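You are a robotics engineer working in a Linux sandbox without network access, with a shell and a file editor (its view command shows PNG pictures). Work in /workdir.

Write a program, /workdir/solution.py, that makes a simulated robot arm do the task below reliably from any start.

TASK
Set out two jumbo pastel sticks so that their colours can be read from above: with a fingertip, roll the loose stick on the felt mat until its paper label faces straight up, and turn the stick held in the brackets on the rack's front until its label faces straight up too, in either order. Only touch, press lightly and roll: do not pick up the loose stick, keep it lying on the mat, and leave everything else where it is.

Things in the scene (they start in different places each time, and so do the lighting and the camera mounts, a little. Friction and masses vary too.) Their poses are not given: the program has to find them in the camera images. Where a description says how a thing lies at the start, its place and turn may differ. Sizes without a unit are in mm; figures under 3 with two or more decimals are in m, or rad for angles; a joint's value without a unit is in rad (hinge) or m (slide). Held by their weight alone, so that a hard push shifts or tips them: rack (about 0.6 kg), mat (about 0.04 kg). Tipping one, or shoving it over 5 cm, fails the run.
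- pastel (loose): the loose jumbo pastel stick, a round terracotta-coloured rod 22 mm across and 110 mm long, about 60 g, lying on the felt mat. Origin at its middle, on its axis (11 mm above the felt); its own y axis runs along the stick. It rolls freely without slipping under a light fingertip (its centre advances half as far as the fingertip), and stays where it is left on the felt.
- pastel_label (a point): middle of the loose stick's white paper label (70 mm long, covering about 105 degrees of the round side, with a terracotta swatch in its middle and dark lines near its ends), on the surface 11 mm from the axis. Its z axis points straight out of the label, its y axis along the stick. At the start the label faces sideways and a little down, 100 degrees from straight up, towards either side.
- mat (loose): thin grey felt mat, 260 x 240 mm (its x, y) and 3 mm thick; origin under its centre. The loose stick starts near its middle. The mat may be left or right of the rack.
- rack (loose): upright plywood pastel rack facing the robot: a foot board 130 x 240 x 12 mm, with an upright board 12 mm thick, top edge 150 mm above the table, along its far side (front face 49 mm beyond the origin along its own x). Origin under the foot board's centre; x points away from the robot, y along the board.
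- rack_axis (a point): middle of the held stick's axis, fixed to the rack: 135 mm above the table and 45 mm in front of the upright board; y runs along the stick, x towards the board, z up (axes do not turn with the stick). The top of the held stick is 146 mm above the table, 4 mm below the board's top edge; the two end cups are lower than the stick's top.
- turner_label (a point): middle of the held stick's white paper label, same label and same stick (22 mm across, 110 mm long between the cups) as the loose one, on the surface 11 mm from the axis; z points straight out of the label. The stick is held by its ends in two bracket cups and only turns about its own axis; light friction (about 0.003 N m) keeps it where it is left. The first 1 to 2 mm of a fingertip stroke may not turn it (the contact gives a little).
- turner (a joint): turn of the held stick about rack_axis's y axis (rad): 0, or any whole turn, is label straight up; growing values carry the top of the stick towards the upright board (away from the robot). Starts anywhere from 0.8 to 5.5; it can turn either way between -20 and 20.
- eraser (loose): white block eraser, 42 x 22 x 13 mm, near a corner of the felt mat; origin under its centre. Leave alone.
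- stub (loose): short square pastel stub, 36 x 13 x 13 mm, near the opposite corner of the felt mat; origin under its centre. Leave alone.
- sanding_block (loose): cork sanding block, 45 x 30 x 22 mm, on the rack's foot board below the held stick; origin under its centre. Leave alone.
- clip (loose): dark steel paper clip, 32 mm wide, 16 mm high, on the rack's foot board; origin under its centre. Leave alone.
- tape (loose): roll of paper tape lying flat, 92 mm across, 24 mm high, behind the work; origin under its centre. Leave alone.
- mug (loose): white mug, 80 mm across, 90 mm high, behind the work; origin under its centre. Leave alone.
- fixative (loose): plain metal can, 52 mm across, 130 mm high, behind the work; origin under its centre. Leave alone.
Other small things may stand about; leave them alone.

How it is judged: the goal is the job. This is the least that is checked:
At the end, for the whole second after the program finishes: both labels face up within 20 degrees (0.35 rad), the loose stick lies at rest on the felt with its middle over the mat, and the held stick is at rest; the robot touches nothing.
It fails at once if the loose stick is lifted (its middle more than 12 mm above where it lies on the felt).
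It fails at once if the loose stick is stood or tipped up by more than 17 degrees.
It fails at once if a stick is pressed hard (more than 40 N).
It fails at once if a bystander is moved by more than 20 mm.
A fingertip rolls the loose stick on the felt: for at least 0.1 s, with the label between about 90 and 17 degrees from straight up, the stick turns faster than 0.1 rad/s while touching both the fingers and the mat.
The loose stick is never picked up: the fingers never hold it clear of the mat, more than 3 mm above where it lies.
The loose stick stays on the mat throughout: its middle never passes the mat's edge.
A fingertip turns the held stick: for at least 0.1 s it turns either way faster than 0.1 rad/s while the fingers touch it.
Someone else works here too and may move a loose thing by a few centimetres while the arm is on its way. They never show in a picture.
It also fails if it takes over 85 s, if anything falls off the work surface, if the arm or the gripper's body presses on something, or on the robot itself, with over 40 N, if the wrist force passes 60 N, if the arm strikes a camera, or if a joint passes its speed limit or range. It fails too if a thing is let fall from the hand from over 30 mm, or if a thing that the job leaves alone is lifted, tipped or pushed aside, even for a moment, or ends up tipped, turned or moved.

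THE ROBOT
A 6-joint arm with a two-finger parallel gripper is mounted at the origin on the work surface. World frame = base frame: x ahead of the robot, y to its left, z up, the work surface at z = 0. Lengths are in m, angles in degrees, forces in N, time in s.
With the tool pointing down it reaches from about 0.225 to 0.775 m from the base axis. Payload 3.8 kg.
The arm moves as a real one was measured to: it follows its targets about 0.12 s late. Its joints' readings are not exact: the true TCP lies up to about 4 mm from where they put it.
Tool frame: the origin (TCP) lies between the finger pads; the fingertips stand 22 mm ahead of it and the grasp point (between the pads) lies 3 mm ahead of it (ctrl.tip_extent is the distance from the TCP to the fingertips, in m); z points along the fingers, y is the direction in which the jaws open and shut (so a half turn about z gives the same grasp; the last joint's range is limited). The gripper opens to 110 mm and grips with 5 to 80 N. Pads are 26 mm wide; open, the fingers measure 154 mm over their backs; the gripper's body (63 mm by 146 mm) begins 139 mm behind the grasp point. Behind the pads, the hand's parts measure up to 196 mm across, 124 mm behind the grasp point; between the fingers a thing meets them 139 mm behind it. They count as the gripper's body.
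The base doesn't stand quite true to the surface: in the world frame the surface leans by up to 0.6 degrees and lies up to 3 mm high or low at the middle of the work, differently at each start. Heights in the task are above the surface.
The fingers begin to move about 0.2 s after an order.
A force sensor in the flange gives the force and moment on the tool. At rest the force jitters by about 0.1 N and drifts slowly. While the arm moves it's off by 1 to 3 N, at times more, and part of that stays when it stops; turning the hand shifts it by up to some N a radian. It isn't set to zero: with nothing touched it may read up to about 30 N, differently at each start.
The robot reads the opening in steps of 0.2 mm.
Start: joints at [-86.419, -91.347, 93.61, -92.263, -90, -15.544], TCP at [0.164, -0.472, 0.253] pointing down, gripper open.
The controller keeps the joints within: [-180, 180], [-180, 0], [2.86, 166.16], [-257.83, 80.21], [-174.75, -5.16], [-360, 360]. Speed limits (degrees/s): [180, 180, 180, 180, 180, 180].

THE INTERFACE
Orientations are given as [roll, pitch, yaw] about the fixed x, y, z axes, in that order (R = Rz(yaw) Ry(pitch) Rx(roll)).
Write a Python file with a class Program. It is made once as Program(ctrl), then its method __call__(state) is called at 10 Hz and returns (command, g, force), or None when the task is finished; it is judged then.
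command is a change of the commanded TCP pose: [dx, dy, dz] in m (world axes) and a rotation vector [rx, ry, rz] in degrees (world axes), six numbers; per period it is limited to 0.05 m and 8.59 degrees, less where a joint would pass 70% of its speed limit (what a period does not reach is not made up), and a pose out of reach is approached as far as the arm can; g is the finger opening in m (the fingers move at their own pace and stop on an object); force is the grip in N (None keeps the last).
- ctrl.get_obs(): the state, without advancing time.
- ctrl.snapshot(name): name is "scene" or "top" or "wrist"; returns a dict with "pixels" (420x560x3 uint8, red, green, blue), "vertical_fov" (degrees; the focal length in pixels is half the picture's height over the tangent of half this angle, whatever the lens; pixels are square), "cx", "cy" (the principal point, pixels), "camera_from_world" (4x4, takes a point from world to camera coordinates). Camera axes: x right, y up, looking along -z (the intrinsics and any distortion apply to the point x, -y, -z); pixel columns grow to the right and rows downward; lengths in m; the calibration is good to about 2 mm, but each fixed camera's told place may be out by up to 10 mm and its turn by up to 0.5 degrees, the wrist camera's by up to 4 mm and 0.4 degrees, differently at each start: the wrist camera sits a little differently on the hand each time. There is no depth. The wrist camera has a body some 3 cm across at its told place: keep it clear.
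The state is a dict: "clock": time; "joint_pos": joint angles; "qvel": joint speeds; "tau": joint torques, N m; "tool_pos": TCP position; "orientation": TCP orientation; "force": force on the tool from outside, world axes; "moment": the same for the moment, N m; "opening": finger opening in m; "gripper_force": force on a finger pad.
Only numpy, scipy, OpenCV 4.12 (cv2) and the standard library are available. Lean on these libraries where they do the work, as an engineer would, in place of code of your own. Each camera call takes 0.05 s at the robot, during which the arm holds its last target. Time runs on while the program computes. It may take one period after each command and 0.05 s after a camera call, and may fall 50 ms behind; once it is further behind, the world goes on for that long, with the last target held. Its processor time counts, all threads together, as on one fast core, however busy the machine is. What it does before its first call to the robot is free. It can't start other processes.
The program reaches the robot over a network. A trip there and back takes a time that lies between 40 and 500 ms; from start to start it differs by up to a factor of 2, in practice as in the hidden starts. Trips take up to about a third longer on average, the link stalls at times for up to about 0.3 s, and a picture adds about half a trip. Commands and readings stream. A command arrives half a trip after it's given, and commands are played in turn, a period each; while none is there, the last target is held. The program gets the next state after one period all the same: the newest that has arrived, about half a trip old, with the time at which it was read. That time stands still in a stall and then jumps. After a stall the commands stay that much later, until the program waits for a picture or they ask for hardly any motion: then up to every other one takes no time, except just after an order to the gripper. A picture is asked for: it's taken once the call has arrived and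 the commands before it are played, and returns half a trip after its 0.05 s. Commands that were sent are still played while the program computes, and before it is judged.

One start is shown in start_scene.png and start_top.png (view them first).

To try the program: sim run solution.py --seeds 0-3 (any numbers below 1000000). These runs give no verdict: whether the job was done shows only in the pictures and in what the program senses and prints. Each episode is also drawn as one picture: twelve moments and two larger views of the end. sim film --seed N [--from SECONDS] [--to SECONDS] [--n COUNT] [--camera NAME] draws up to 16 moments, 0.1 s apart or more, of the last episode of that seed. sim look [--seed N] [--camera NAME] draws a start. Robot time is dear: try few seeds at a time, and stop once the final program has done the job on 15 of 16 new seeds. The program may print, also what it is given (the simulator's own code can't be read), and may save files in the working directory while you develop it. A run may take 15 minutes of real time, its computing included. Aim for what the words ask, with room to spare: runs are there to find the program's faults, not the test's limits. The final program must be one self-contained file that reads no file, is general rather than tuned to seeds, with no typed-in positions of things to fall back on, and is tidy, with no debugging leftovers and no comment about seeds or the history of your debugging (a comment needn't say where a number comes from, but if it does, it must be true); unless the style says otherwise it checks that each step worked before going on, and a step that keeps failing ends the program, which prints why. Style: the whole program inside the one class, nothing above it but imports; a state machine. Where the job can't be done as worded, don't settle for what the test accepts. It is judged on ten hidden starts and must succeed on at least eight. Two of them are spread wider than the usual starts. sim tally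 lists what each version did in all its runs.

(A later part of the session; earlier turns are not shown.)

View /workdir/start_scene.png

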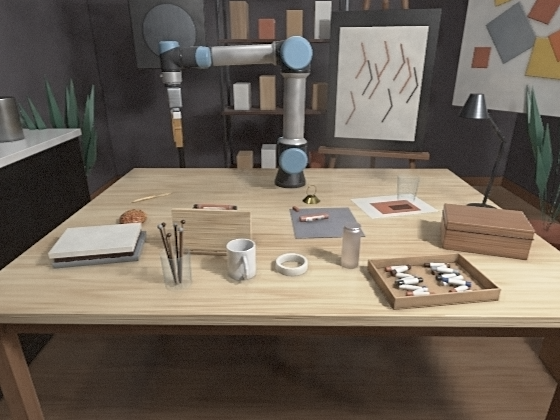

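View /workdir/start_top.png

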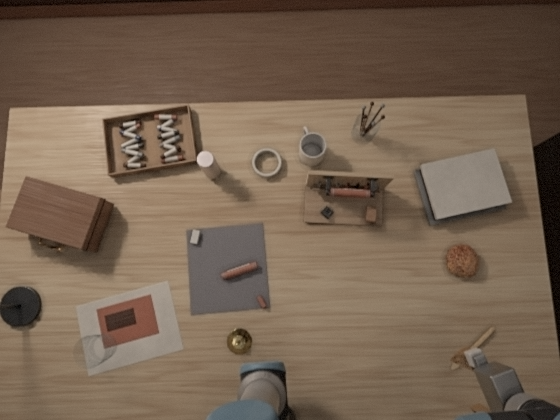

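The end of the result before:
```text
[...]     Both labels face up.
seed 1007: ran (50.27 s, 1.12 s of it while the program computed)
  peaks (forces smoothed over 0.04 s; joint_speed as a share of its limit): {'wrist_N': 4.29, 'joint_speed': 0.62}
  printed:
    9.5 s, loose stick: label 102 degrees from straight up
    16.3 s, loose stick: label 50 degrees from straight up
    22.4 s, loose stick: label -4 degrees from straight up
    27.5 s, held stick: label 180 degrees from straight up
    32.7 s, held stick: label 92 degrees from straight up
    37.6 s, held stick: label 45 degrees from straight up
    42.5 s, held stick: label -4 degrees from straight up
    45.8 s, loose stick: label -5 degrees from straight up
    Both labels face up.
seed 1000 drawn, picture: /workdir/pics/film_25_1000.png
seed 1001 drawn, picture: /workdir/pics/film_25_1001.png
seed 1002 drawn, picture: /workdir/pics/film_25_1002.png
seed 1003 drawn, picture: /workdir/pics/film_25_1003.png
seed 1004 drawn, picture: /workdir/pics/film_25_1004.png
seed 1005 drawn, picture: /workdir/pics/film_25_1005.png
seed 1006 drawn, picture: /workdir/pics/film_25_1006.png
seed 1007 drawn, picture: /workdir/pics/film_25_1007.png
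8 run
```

```bash
cd /workdir; cat > cmp.py <<'E'
import sys,subprocess,glob,cv2,numpy as np
T=[]
for s in range(int(sys.argv[1]),int(sys.argv[2])+1):
    p=subprocess.run(['sim','look','--seed',str(s),'--camera','top'],capture_output=True,text=True).stdout.split()[-1]
    a=cv2.imread(p); b=cv2.resize(cv2.imread(glob.glob(f'pics/film_*_{s}.png')[0])[675:,600:],(560,420),interpolation=cv2.INTER_AREA)
    d=np.clip(cv2.absdiff(cv2.GaussianBlur(a,(0,0),1),cv2.GaussianBlur(b,(0,0),1)).astype(int)*5,0,255).astype(np.uint8)
    r=[cv2.resize(i[115:325,100:440],None,fx=f,fy=f,interpolation=2) for i,f in ((b,1.8),(d,1.8))]
    r[1]=cv2.resize(r[1],(380,r[0].shape[0])); r=np.hstack(r); cv2.putText(r,str(s),(4,18),0,.6,(0,255,0),2); T.append(r)
cv2.imwrite('m.png',np.vstack([np.hstack(T[k:k+2]) for k in range(0,len(T),2)]))
E
python3 cmp.py 1000 1007
```

View /workdir/m.png

View /workdir/pics/film_25_1000.png

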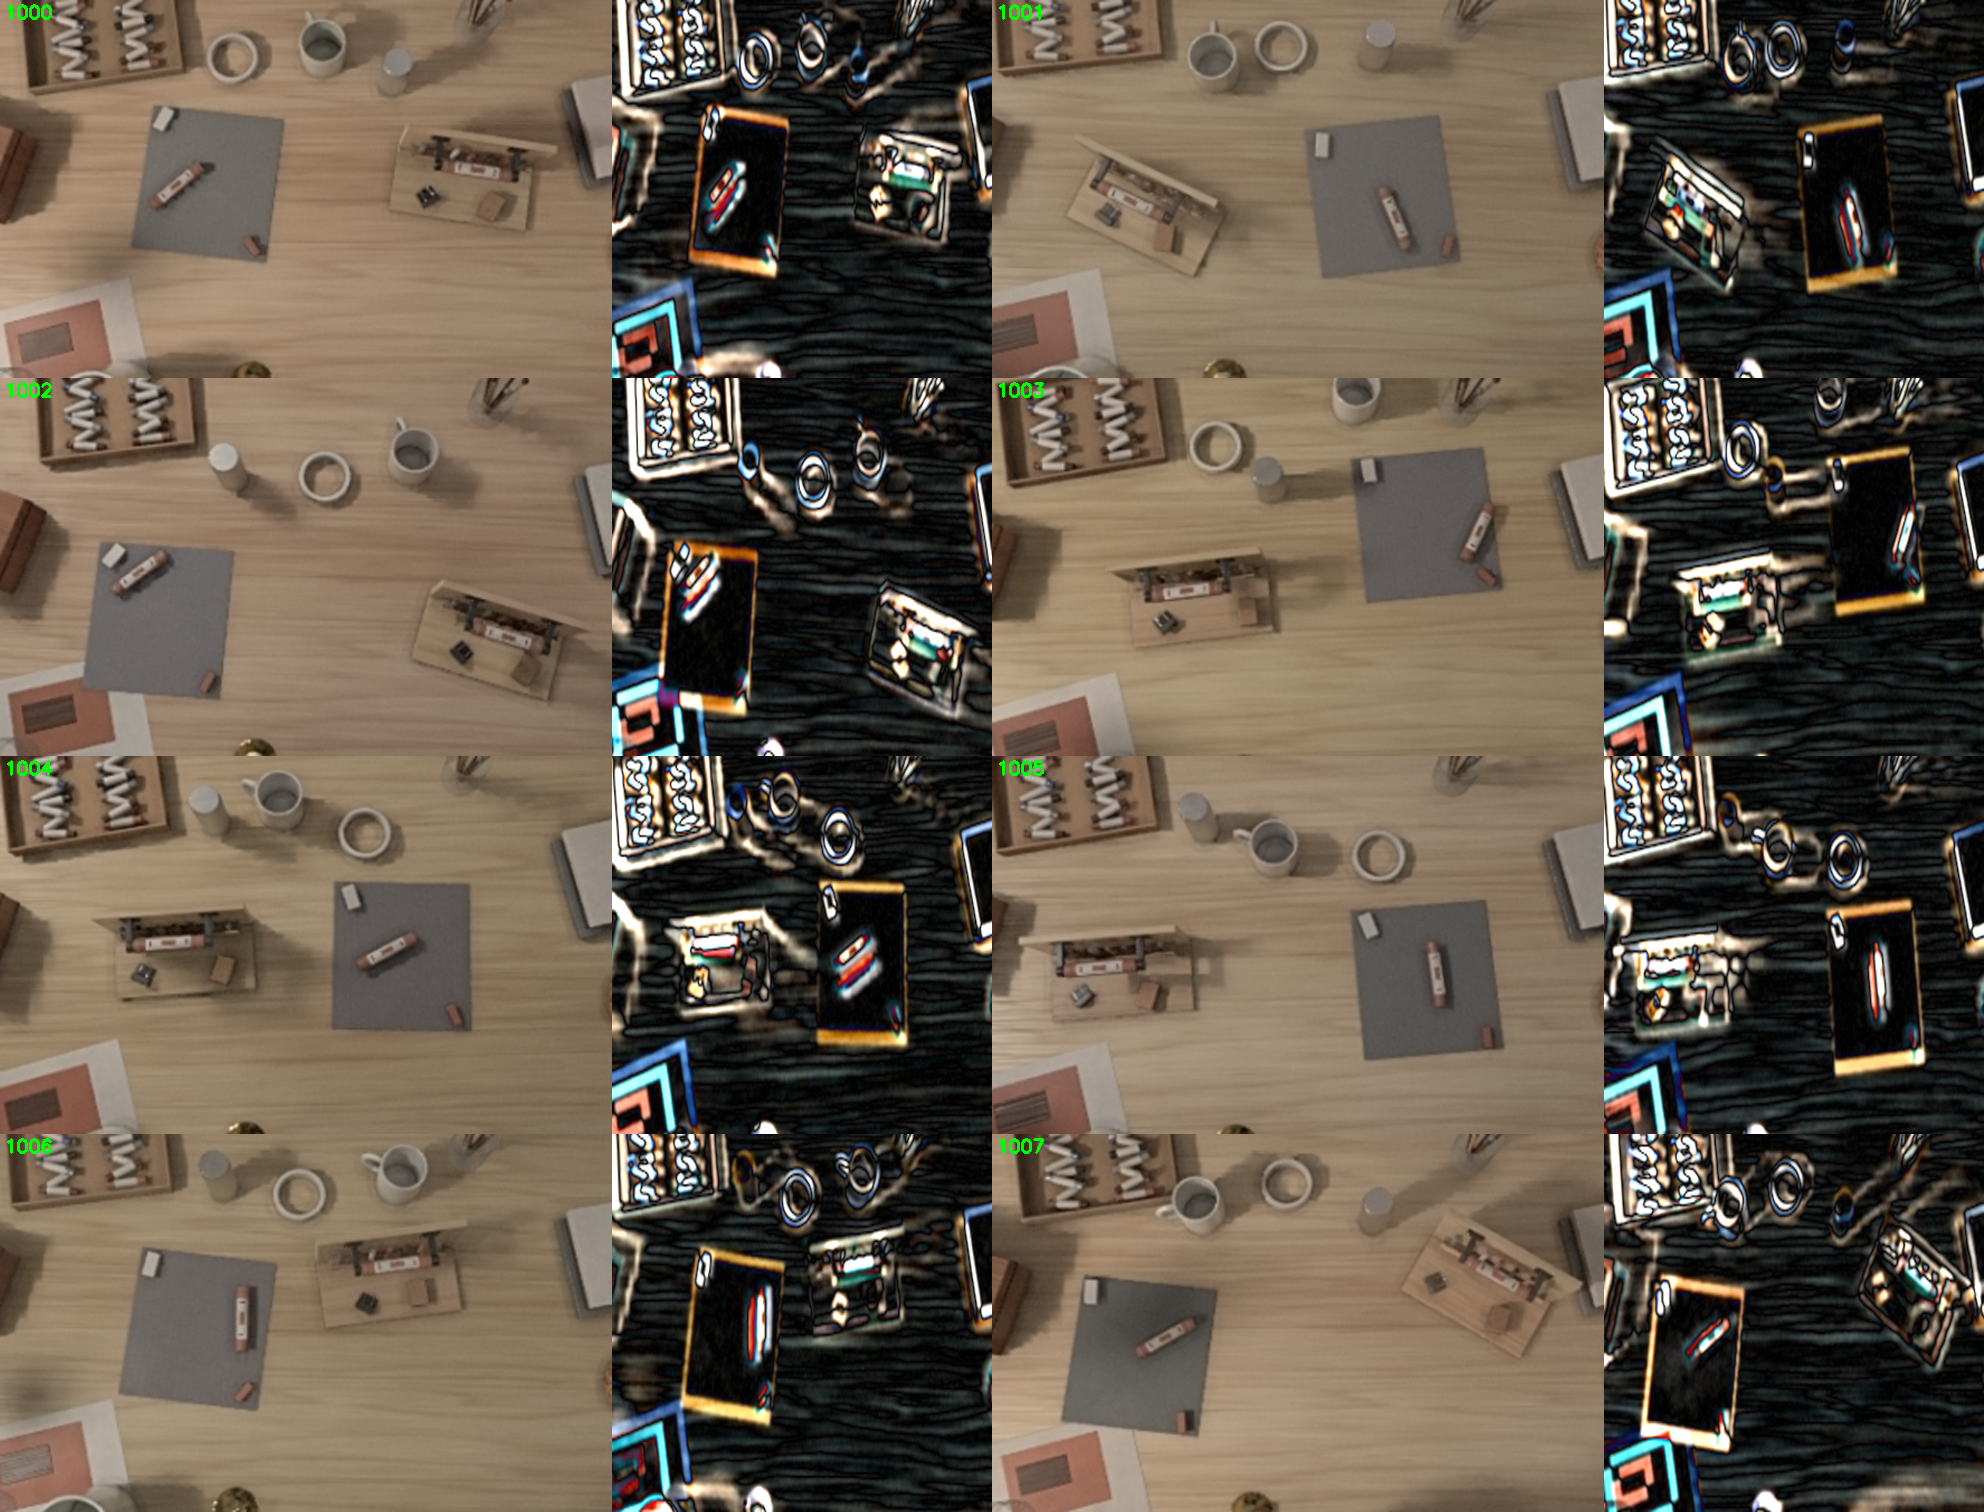

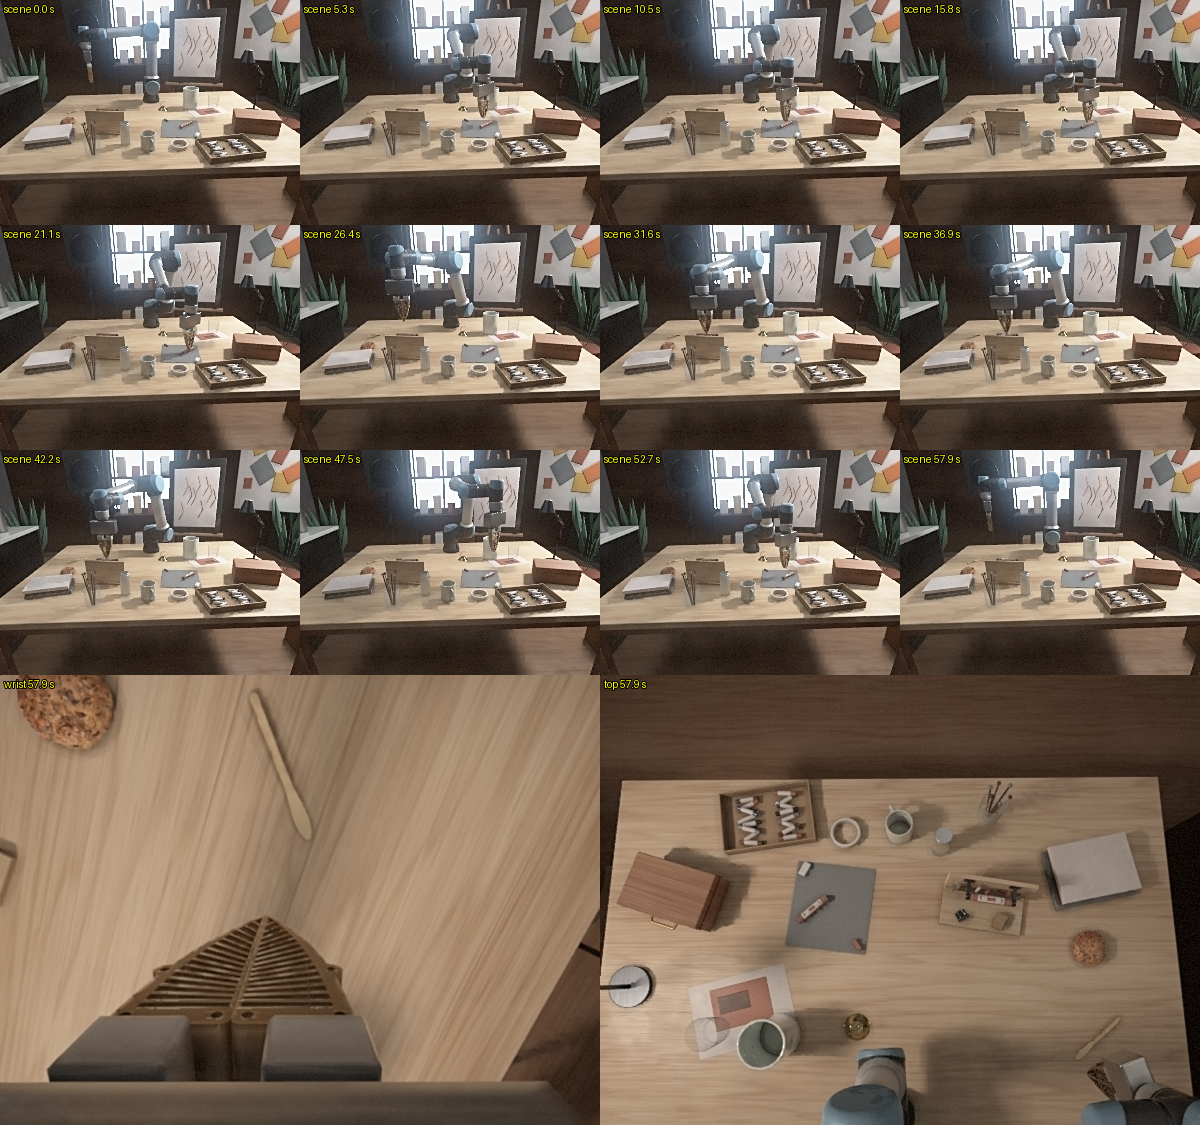

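```bash
cd /workdir; python3 - <<'E'
s=open('cmp.py').read()
s=s.replace("    d=np.clip","    g=lambda i:cv2.GaussianBlur(cv2.cvtColor(i,6),(0,0),2).astype(np.float32); M=np.zeros((420,560),np.uint8); M[90:340,20:540]=1\n    _,H=cv2.findTransformECC(g(a),g(b),np.eye(3,dtype=np.float32),cv2.MOTION_HOMOGRAPHY,(3,200,1e-6),M,5); b=cv2.warpPerspective(b,H,(560,420),flags=cv2.WARP_INVERSE_MAP|2)\n    d=np.clip")
open('cmp.py','w').write(s)
E
python3 cmp.py 1000 1007; sim film --seed 1003 --from 8.9 --to 20.4 --n 2 --camera wrist; cp pics/$(ls -t pics | head -1) a.png; sim film --seed 1002 --from 9.2 --to 22 --n 2 --camera wrist; cp pics/$(ls -t pics | head -1) b.png; python3 -c "
import cv2,numpy as np
cv2.imwrite('n.png',np.vstack([cv2.imread('a.png'),cv2.imread('b.png')]))"
```

View /workdir/m.png

View /workdir/n.png

```text
picture: /workdir/pics/part_3_1003.png
picture: /workdir/pics/part_4_1002.png
```

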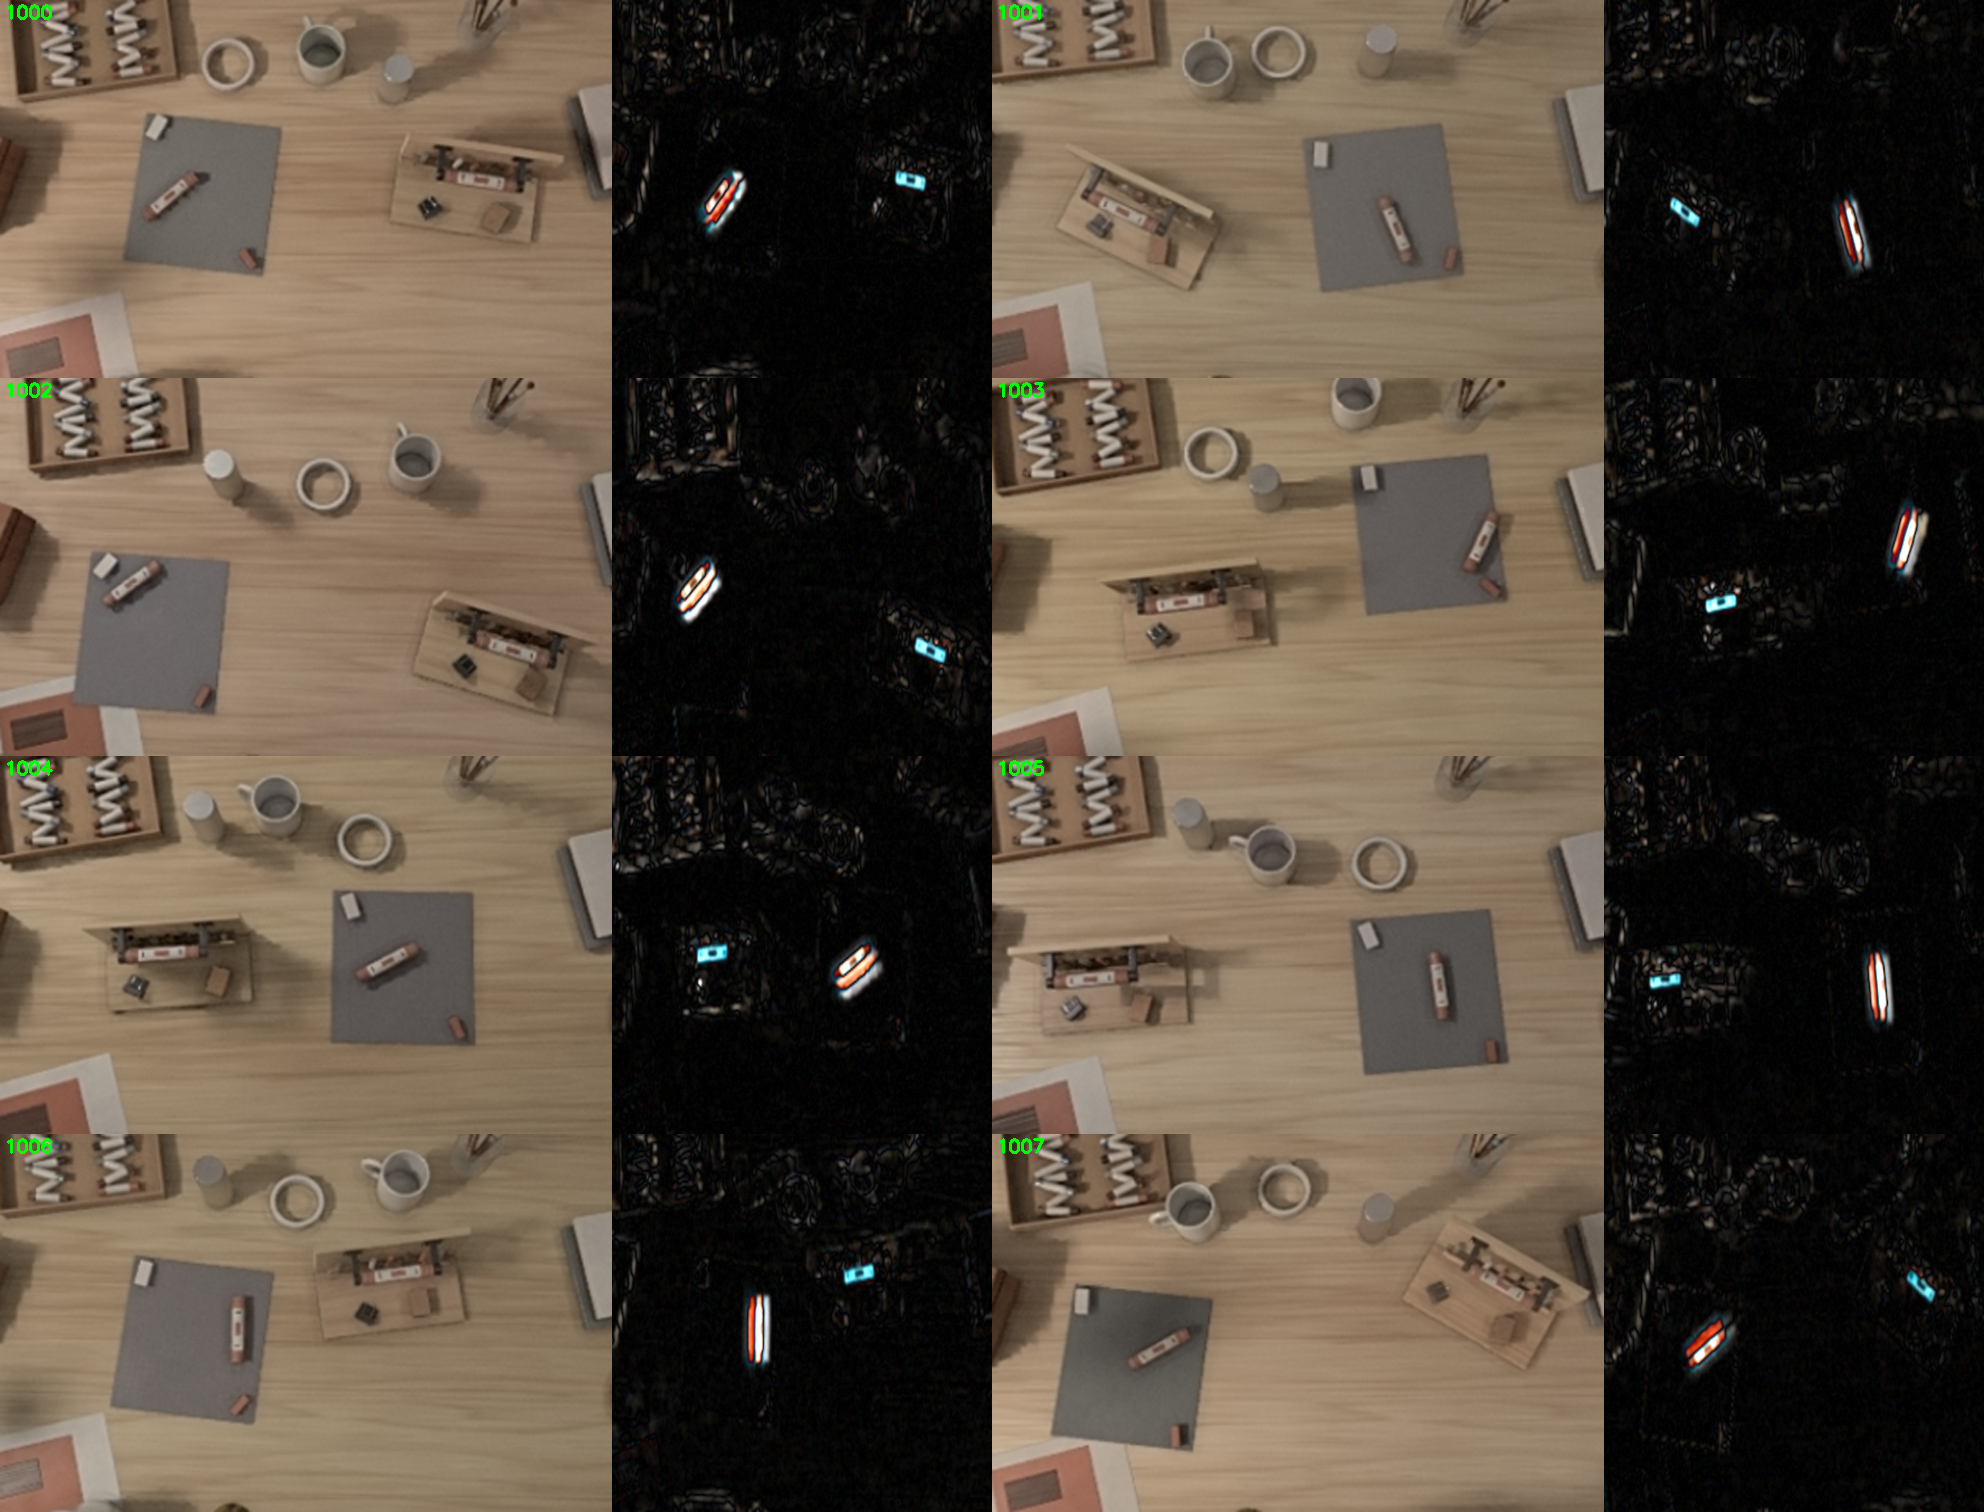

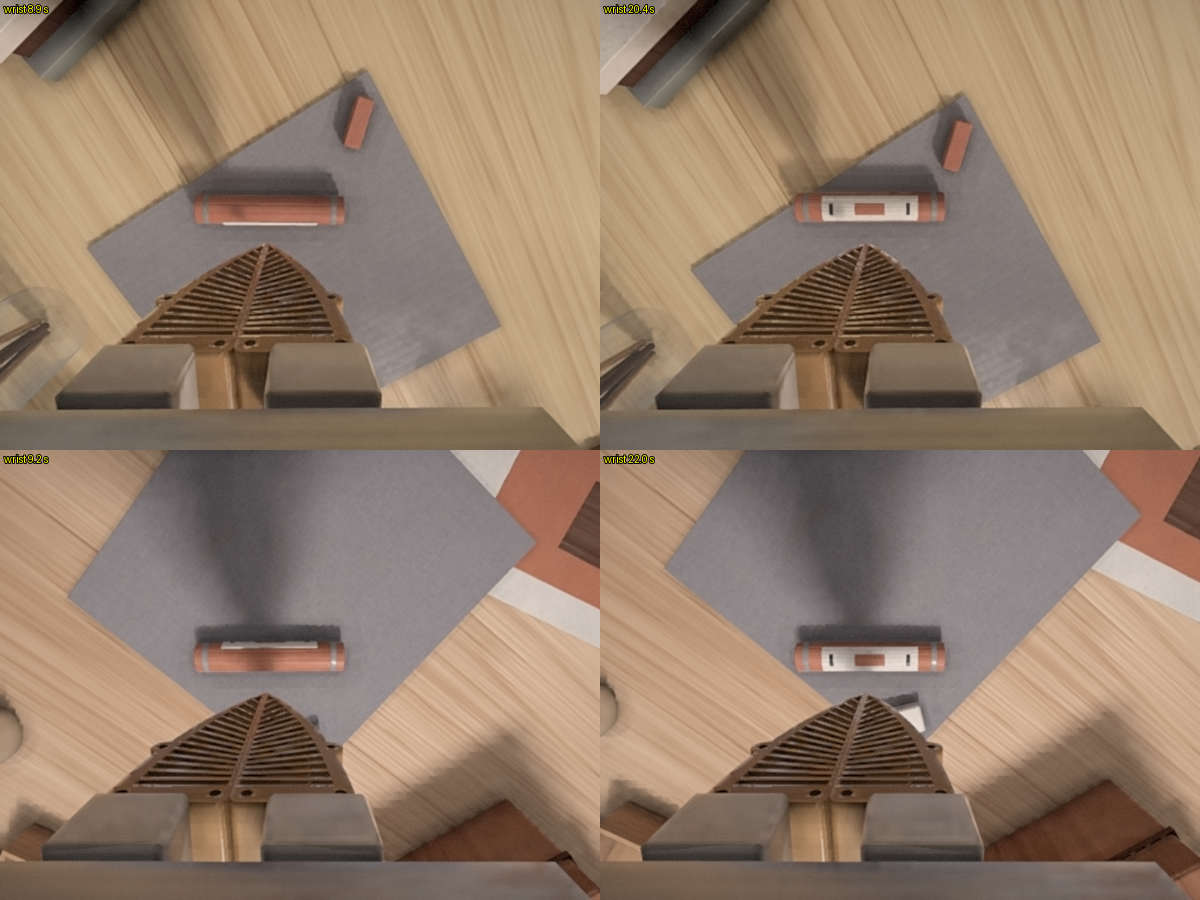

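```bash
cd /workdir; sim run solution.py --seeds 1008-1015 | grep -v drawn; python3 cmp.py 1008 1015; sim tally
```

View /workdir/m.png

```text
seed 1008: ran (43.24 s, 1.11 s of it while the program computed)
  peaks (forces smoothed over 0.04 s; joint_speed as a share of its limit): {'wrist_N': 4.04, 'joint_speed': 0.55}
  printed:
    9.4 s, loose stick: label -100 degrees from straight up
    16.3 s, loose stick: label -52 degrees from straight up
    22.1 s, loose stick: label 3 degrees from straight up
    26.9 s, held stick: label -57 degrees from straight up
    32.0 s, held stick: label 7 degrees from straight up
    36.8 s, held stick: label 1 degrees from straight up
    39.8 s, loose stick: label 5 degrees from straight up
    Both labels face up.
seed 1009: ran (54.68 s, 1.27 s of it while the program computed)
  peaks (forces smoothed over 0.04 s; joint_speed as a share of its limit): {'wrist_N': 4.18, 'joint_speed': 0.53}
  printed:
    9.6 s, loose stick: label 106 degrees from straight up
    16.0 s, loose stick: label 47 degrees from straight up
    21.8 s, loose stick: label -5 degrees from straight up
    26.4 s, held stick: label 180 degrees from straight up
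    31.7 s, held stick: label 120 degrees from straight up
    37.0 s, held stick: label 70 degrees from straight up
    42.6 s, held stick: label -7 degrees from straight up
    47.4 s, held stick: label 3 degrees from straight up
    50.2 s, loose stick: label -6 degrees from straight up
    Both labels face up.
seed 1010: ran (46.23 s, 0.98 s of it while the program computed)
  peaks (forces smoothed over 0.04 s; joint_speed as a share of its limit): {'wrist_N': 3.95, 'joint_speed': 0.61}
  printed:
    9.0 s, loose stick: label -98 degrees from straight up
    14.4 s, loose stick: label -50 degrees from straight up
    19.6 s, loose stick: label 3 degrees from straight up
    23.8 s, held stick: label 180 degrees from straight up
    28.8 s, held stick: label 50 degrees from straight up
    34.1 s, held stick: label -8 degrees from straight up
    39.0 s, held stick: label 1 degrees from straight up
    41.7 s, loose stick: label 3 degrees from straight up
    Both labels face up.
seed 1011: ran (44.16 s, 1.08 s of it while the program computed)
  peaks (forces smoothed over 0.04 s; joint_speed as a share of its limit): {'wrist_N': 4.39, 'joint_speed': 0.57}
  printed:
    9.8 s, loose stick: label -101 degrees from straight up
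    15.6 s, loose stick: label -49 degrees from straight up
    21.1 s, loose stick: label 0 degrees from straight up
    26.2 s, held stick: label -120 degrees from straight up
    31.2 s, held stick: label -53 degrees from straight up
    36.1 s, held stick: label 3 degrees from straight up
    39.5 s, loose stick: label 5 degrees from straight up
    Both labels face up.
seed 1012: ran (43.43 s, 1.02 s of it while the program computed)
  peaks (forces smoothed over 0.04 s; joint_speed as a share of its limit): {'wrist_N': 3.93, 'joint_speed': 0.57}
  printed:
    8.3 s, loose stick: label 97 degrees from straight up
    14.9 s, loose stick: label 51 degrees from straight up
    20.6 s, loose stick: label -2 degrees from straight up
    25.3 s, held stick: label 105 degrees from straight up
    30.8 s, held stick: label 61 degrees from straight up
    36.1 s, held stick: label -2 degrees from straight up
    39.1 s, loose stick: label -2 degrees from straight up
    Both labels face up.
seed 1013: ran (58.89 s, 1.12 s of it while the program computed)
  peaks (forces smoothed over 0.04 s; joint_speed as a share of its limit): {'wrist_N': 3.92, 'joint_speed': 0.46}
  printed:
    8.8 s, loose stick: label -98 degrees from straight up
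    15.2 s, loose stick: label -50 degrees from straight up
    20.8 s, loose stick: label 3 degrees from straight up
    25.4 s, held stick: label 180 degrees from straight up
    31.1 s, held stick: label 101 degrees from straight up
    36.2 s, held stick: label 54 degrees from straight up
    41.3 s, held stick: label -7 degrees from straight up
    46.1 s, held stick: label 3 degrees from straight up
    54.4 s, loose stick: label -2 degrees from straight up
    Both labels face up.
seed 1014: ran (49.06 s, 1.11 s of it while the program computed)
  peaks (forces smoothed over 0.04 s; joint_speed as a share of its limit): {'wrist_N': 3.53, 'joint_speed': 0.57}
  printed:
    9.8 s, loose stick: label 103 degrees from straight up
    16.1 s, loose stick: label 47 degrees from straight up
    21.8 s, loose stick: label -2 degrees from straight up
    26.1 s, held stick: label 180 degrees from straight up
    31.7 s, held stick: label 107 degrees from straight up
    36.7 s, held stick: label 55 degrees from straight up
    41.7 s, held stick: label -2 degrees from straight up
    44.6 s, loose stick: label -6 degrees from straight up
    Both labels face up.
seed 1015: ran (62.06 s, 1.18 s of it while the program computed)
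  peaks (forces smoothed over 0.04 s; joint_speed as a share of its limit): {'wrist_N': 3.88, 'joint_speed': 0.69}
  printed:
    10.1 s, loose stick: label 102 degrees from straight up
    16.6 s, loose stick: label 50 degrees from straight up
    22.6 s, loose stick: label -2 degrees from straight up
    27.6 s, held stick: label 180 degrees from straight up
    32.8 s, held stick: label 120 degrees from straight up
    37.9 s, held stick: label 96 degrees from straight up
    43.2 s, held stick: label 48 degrees from straight up
    48.4 s, held stick: label -7 degrees from straight up
    53.4 s, held stick: label 3 degrees from straight up
    56.6 s, loose stick: label -2 degrees from straight up
    Both labels face up.
8 run
version 1, probe.py: 1 runs, on seeds 0; peak wrist force 0 N, highest fall 0 mm, largest shift of a thing to be left alone 0 mm
version 2, probe.py: 1 runs, on seeds 0; peak wrist force 6 N, highest fall 0 mm, largest shift of a thing to be left alone 0 mm
version 3, solution.py: 2 runs, on seeds 0-1; peak wrist force 4 N, highest fall 0 mm, largest shift of a thing to be left alone 0 mm
version 4, solution.py: 4 runs, on seeds 1-4; peak wrist force 4 N, highest fall 0 mm, largest shift of a thing to be left alone 0 mm
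version 5, solution.py: 6 runs, on seeds 10-11,20,24,31,34; peak wrist force 4 N, highest fall 0 mm, largest shift of a thing to be left alone 0 mm
version 6, jumps.py: 3 runs, on seeds 40-42; peak wrist force 6 N, highest fall 0 mm, largest shift of a thing to be left alone 0 mm
version 7, solution.py as it stands: 16 runs, on seeds 1000-1015; peak wrist force 4 N, highest fall 0 mm, largest shift of a thing to be left alone 0 mm
```

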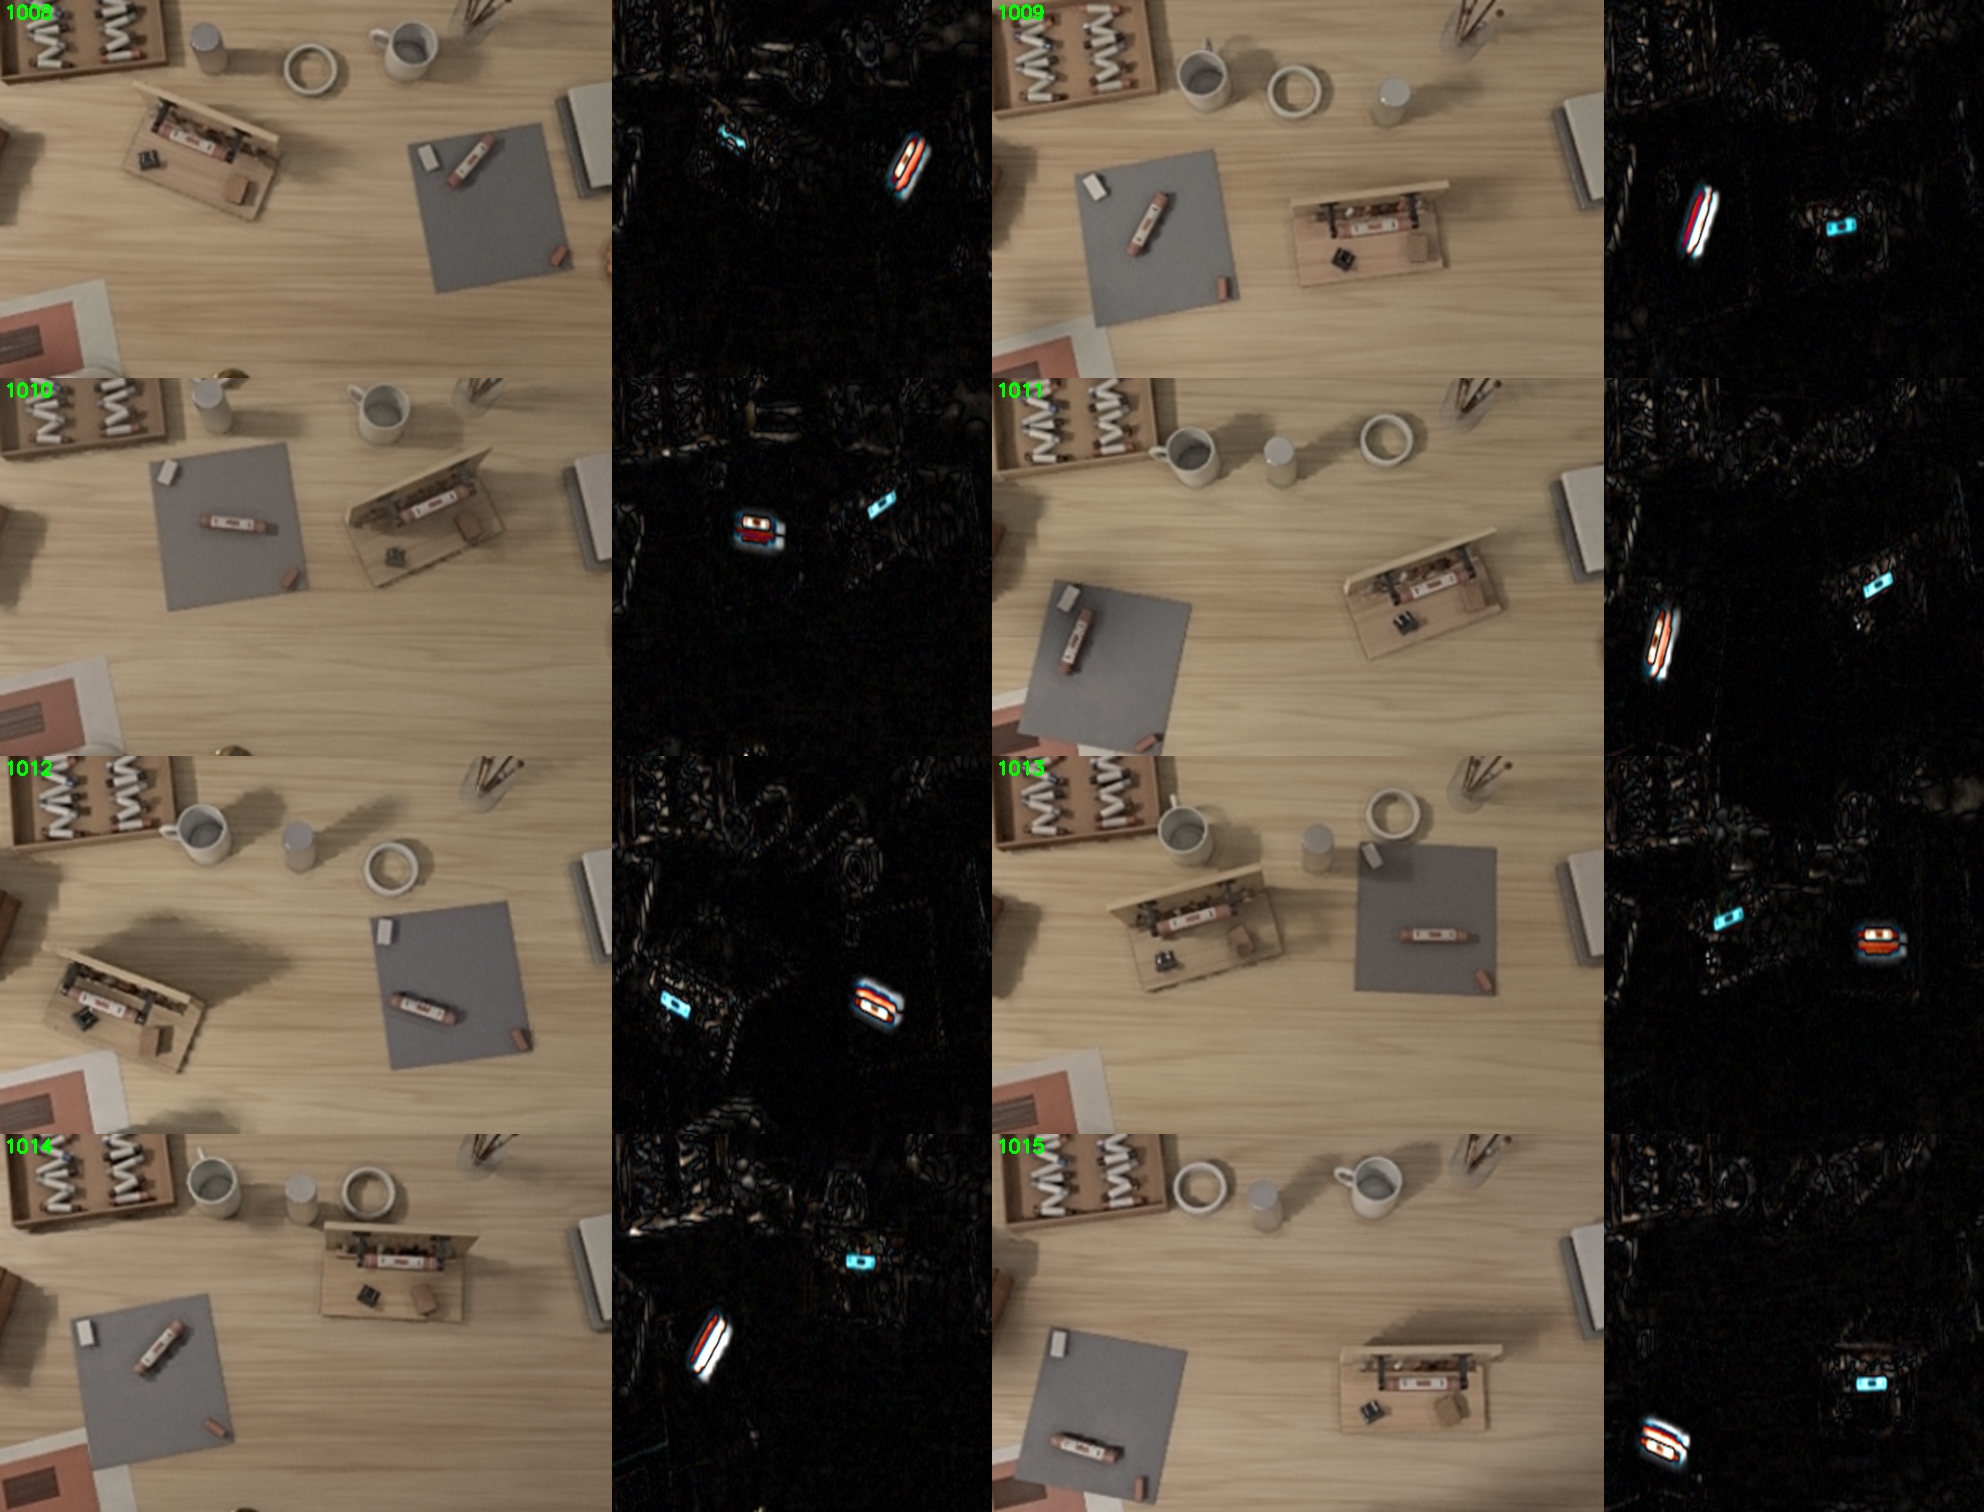

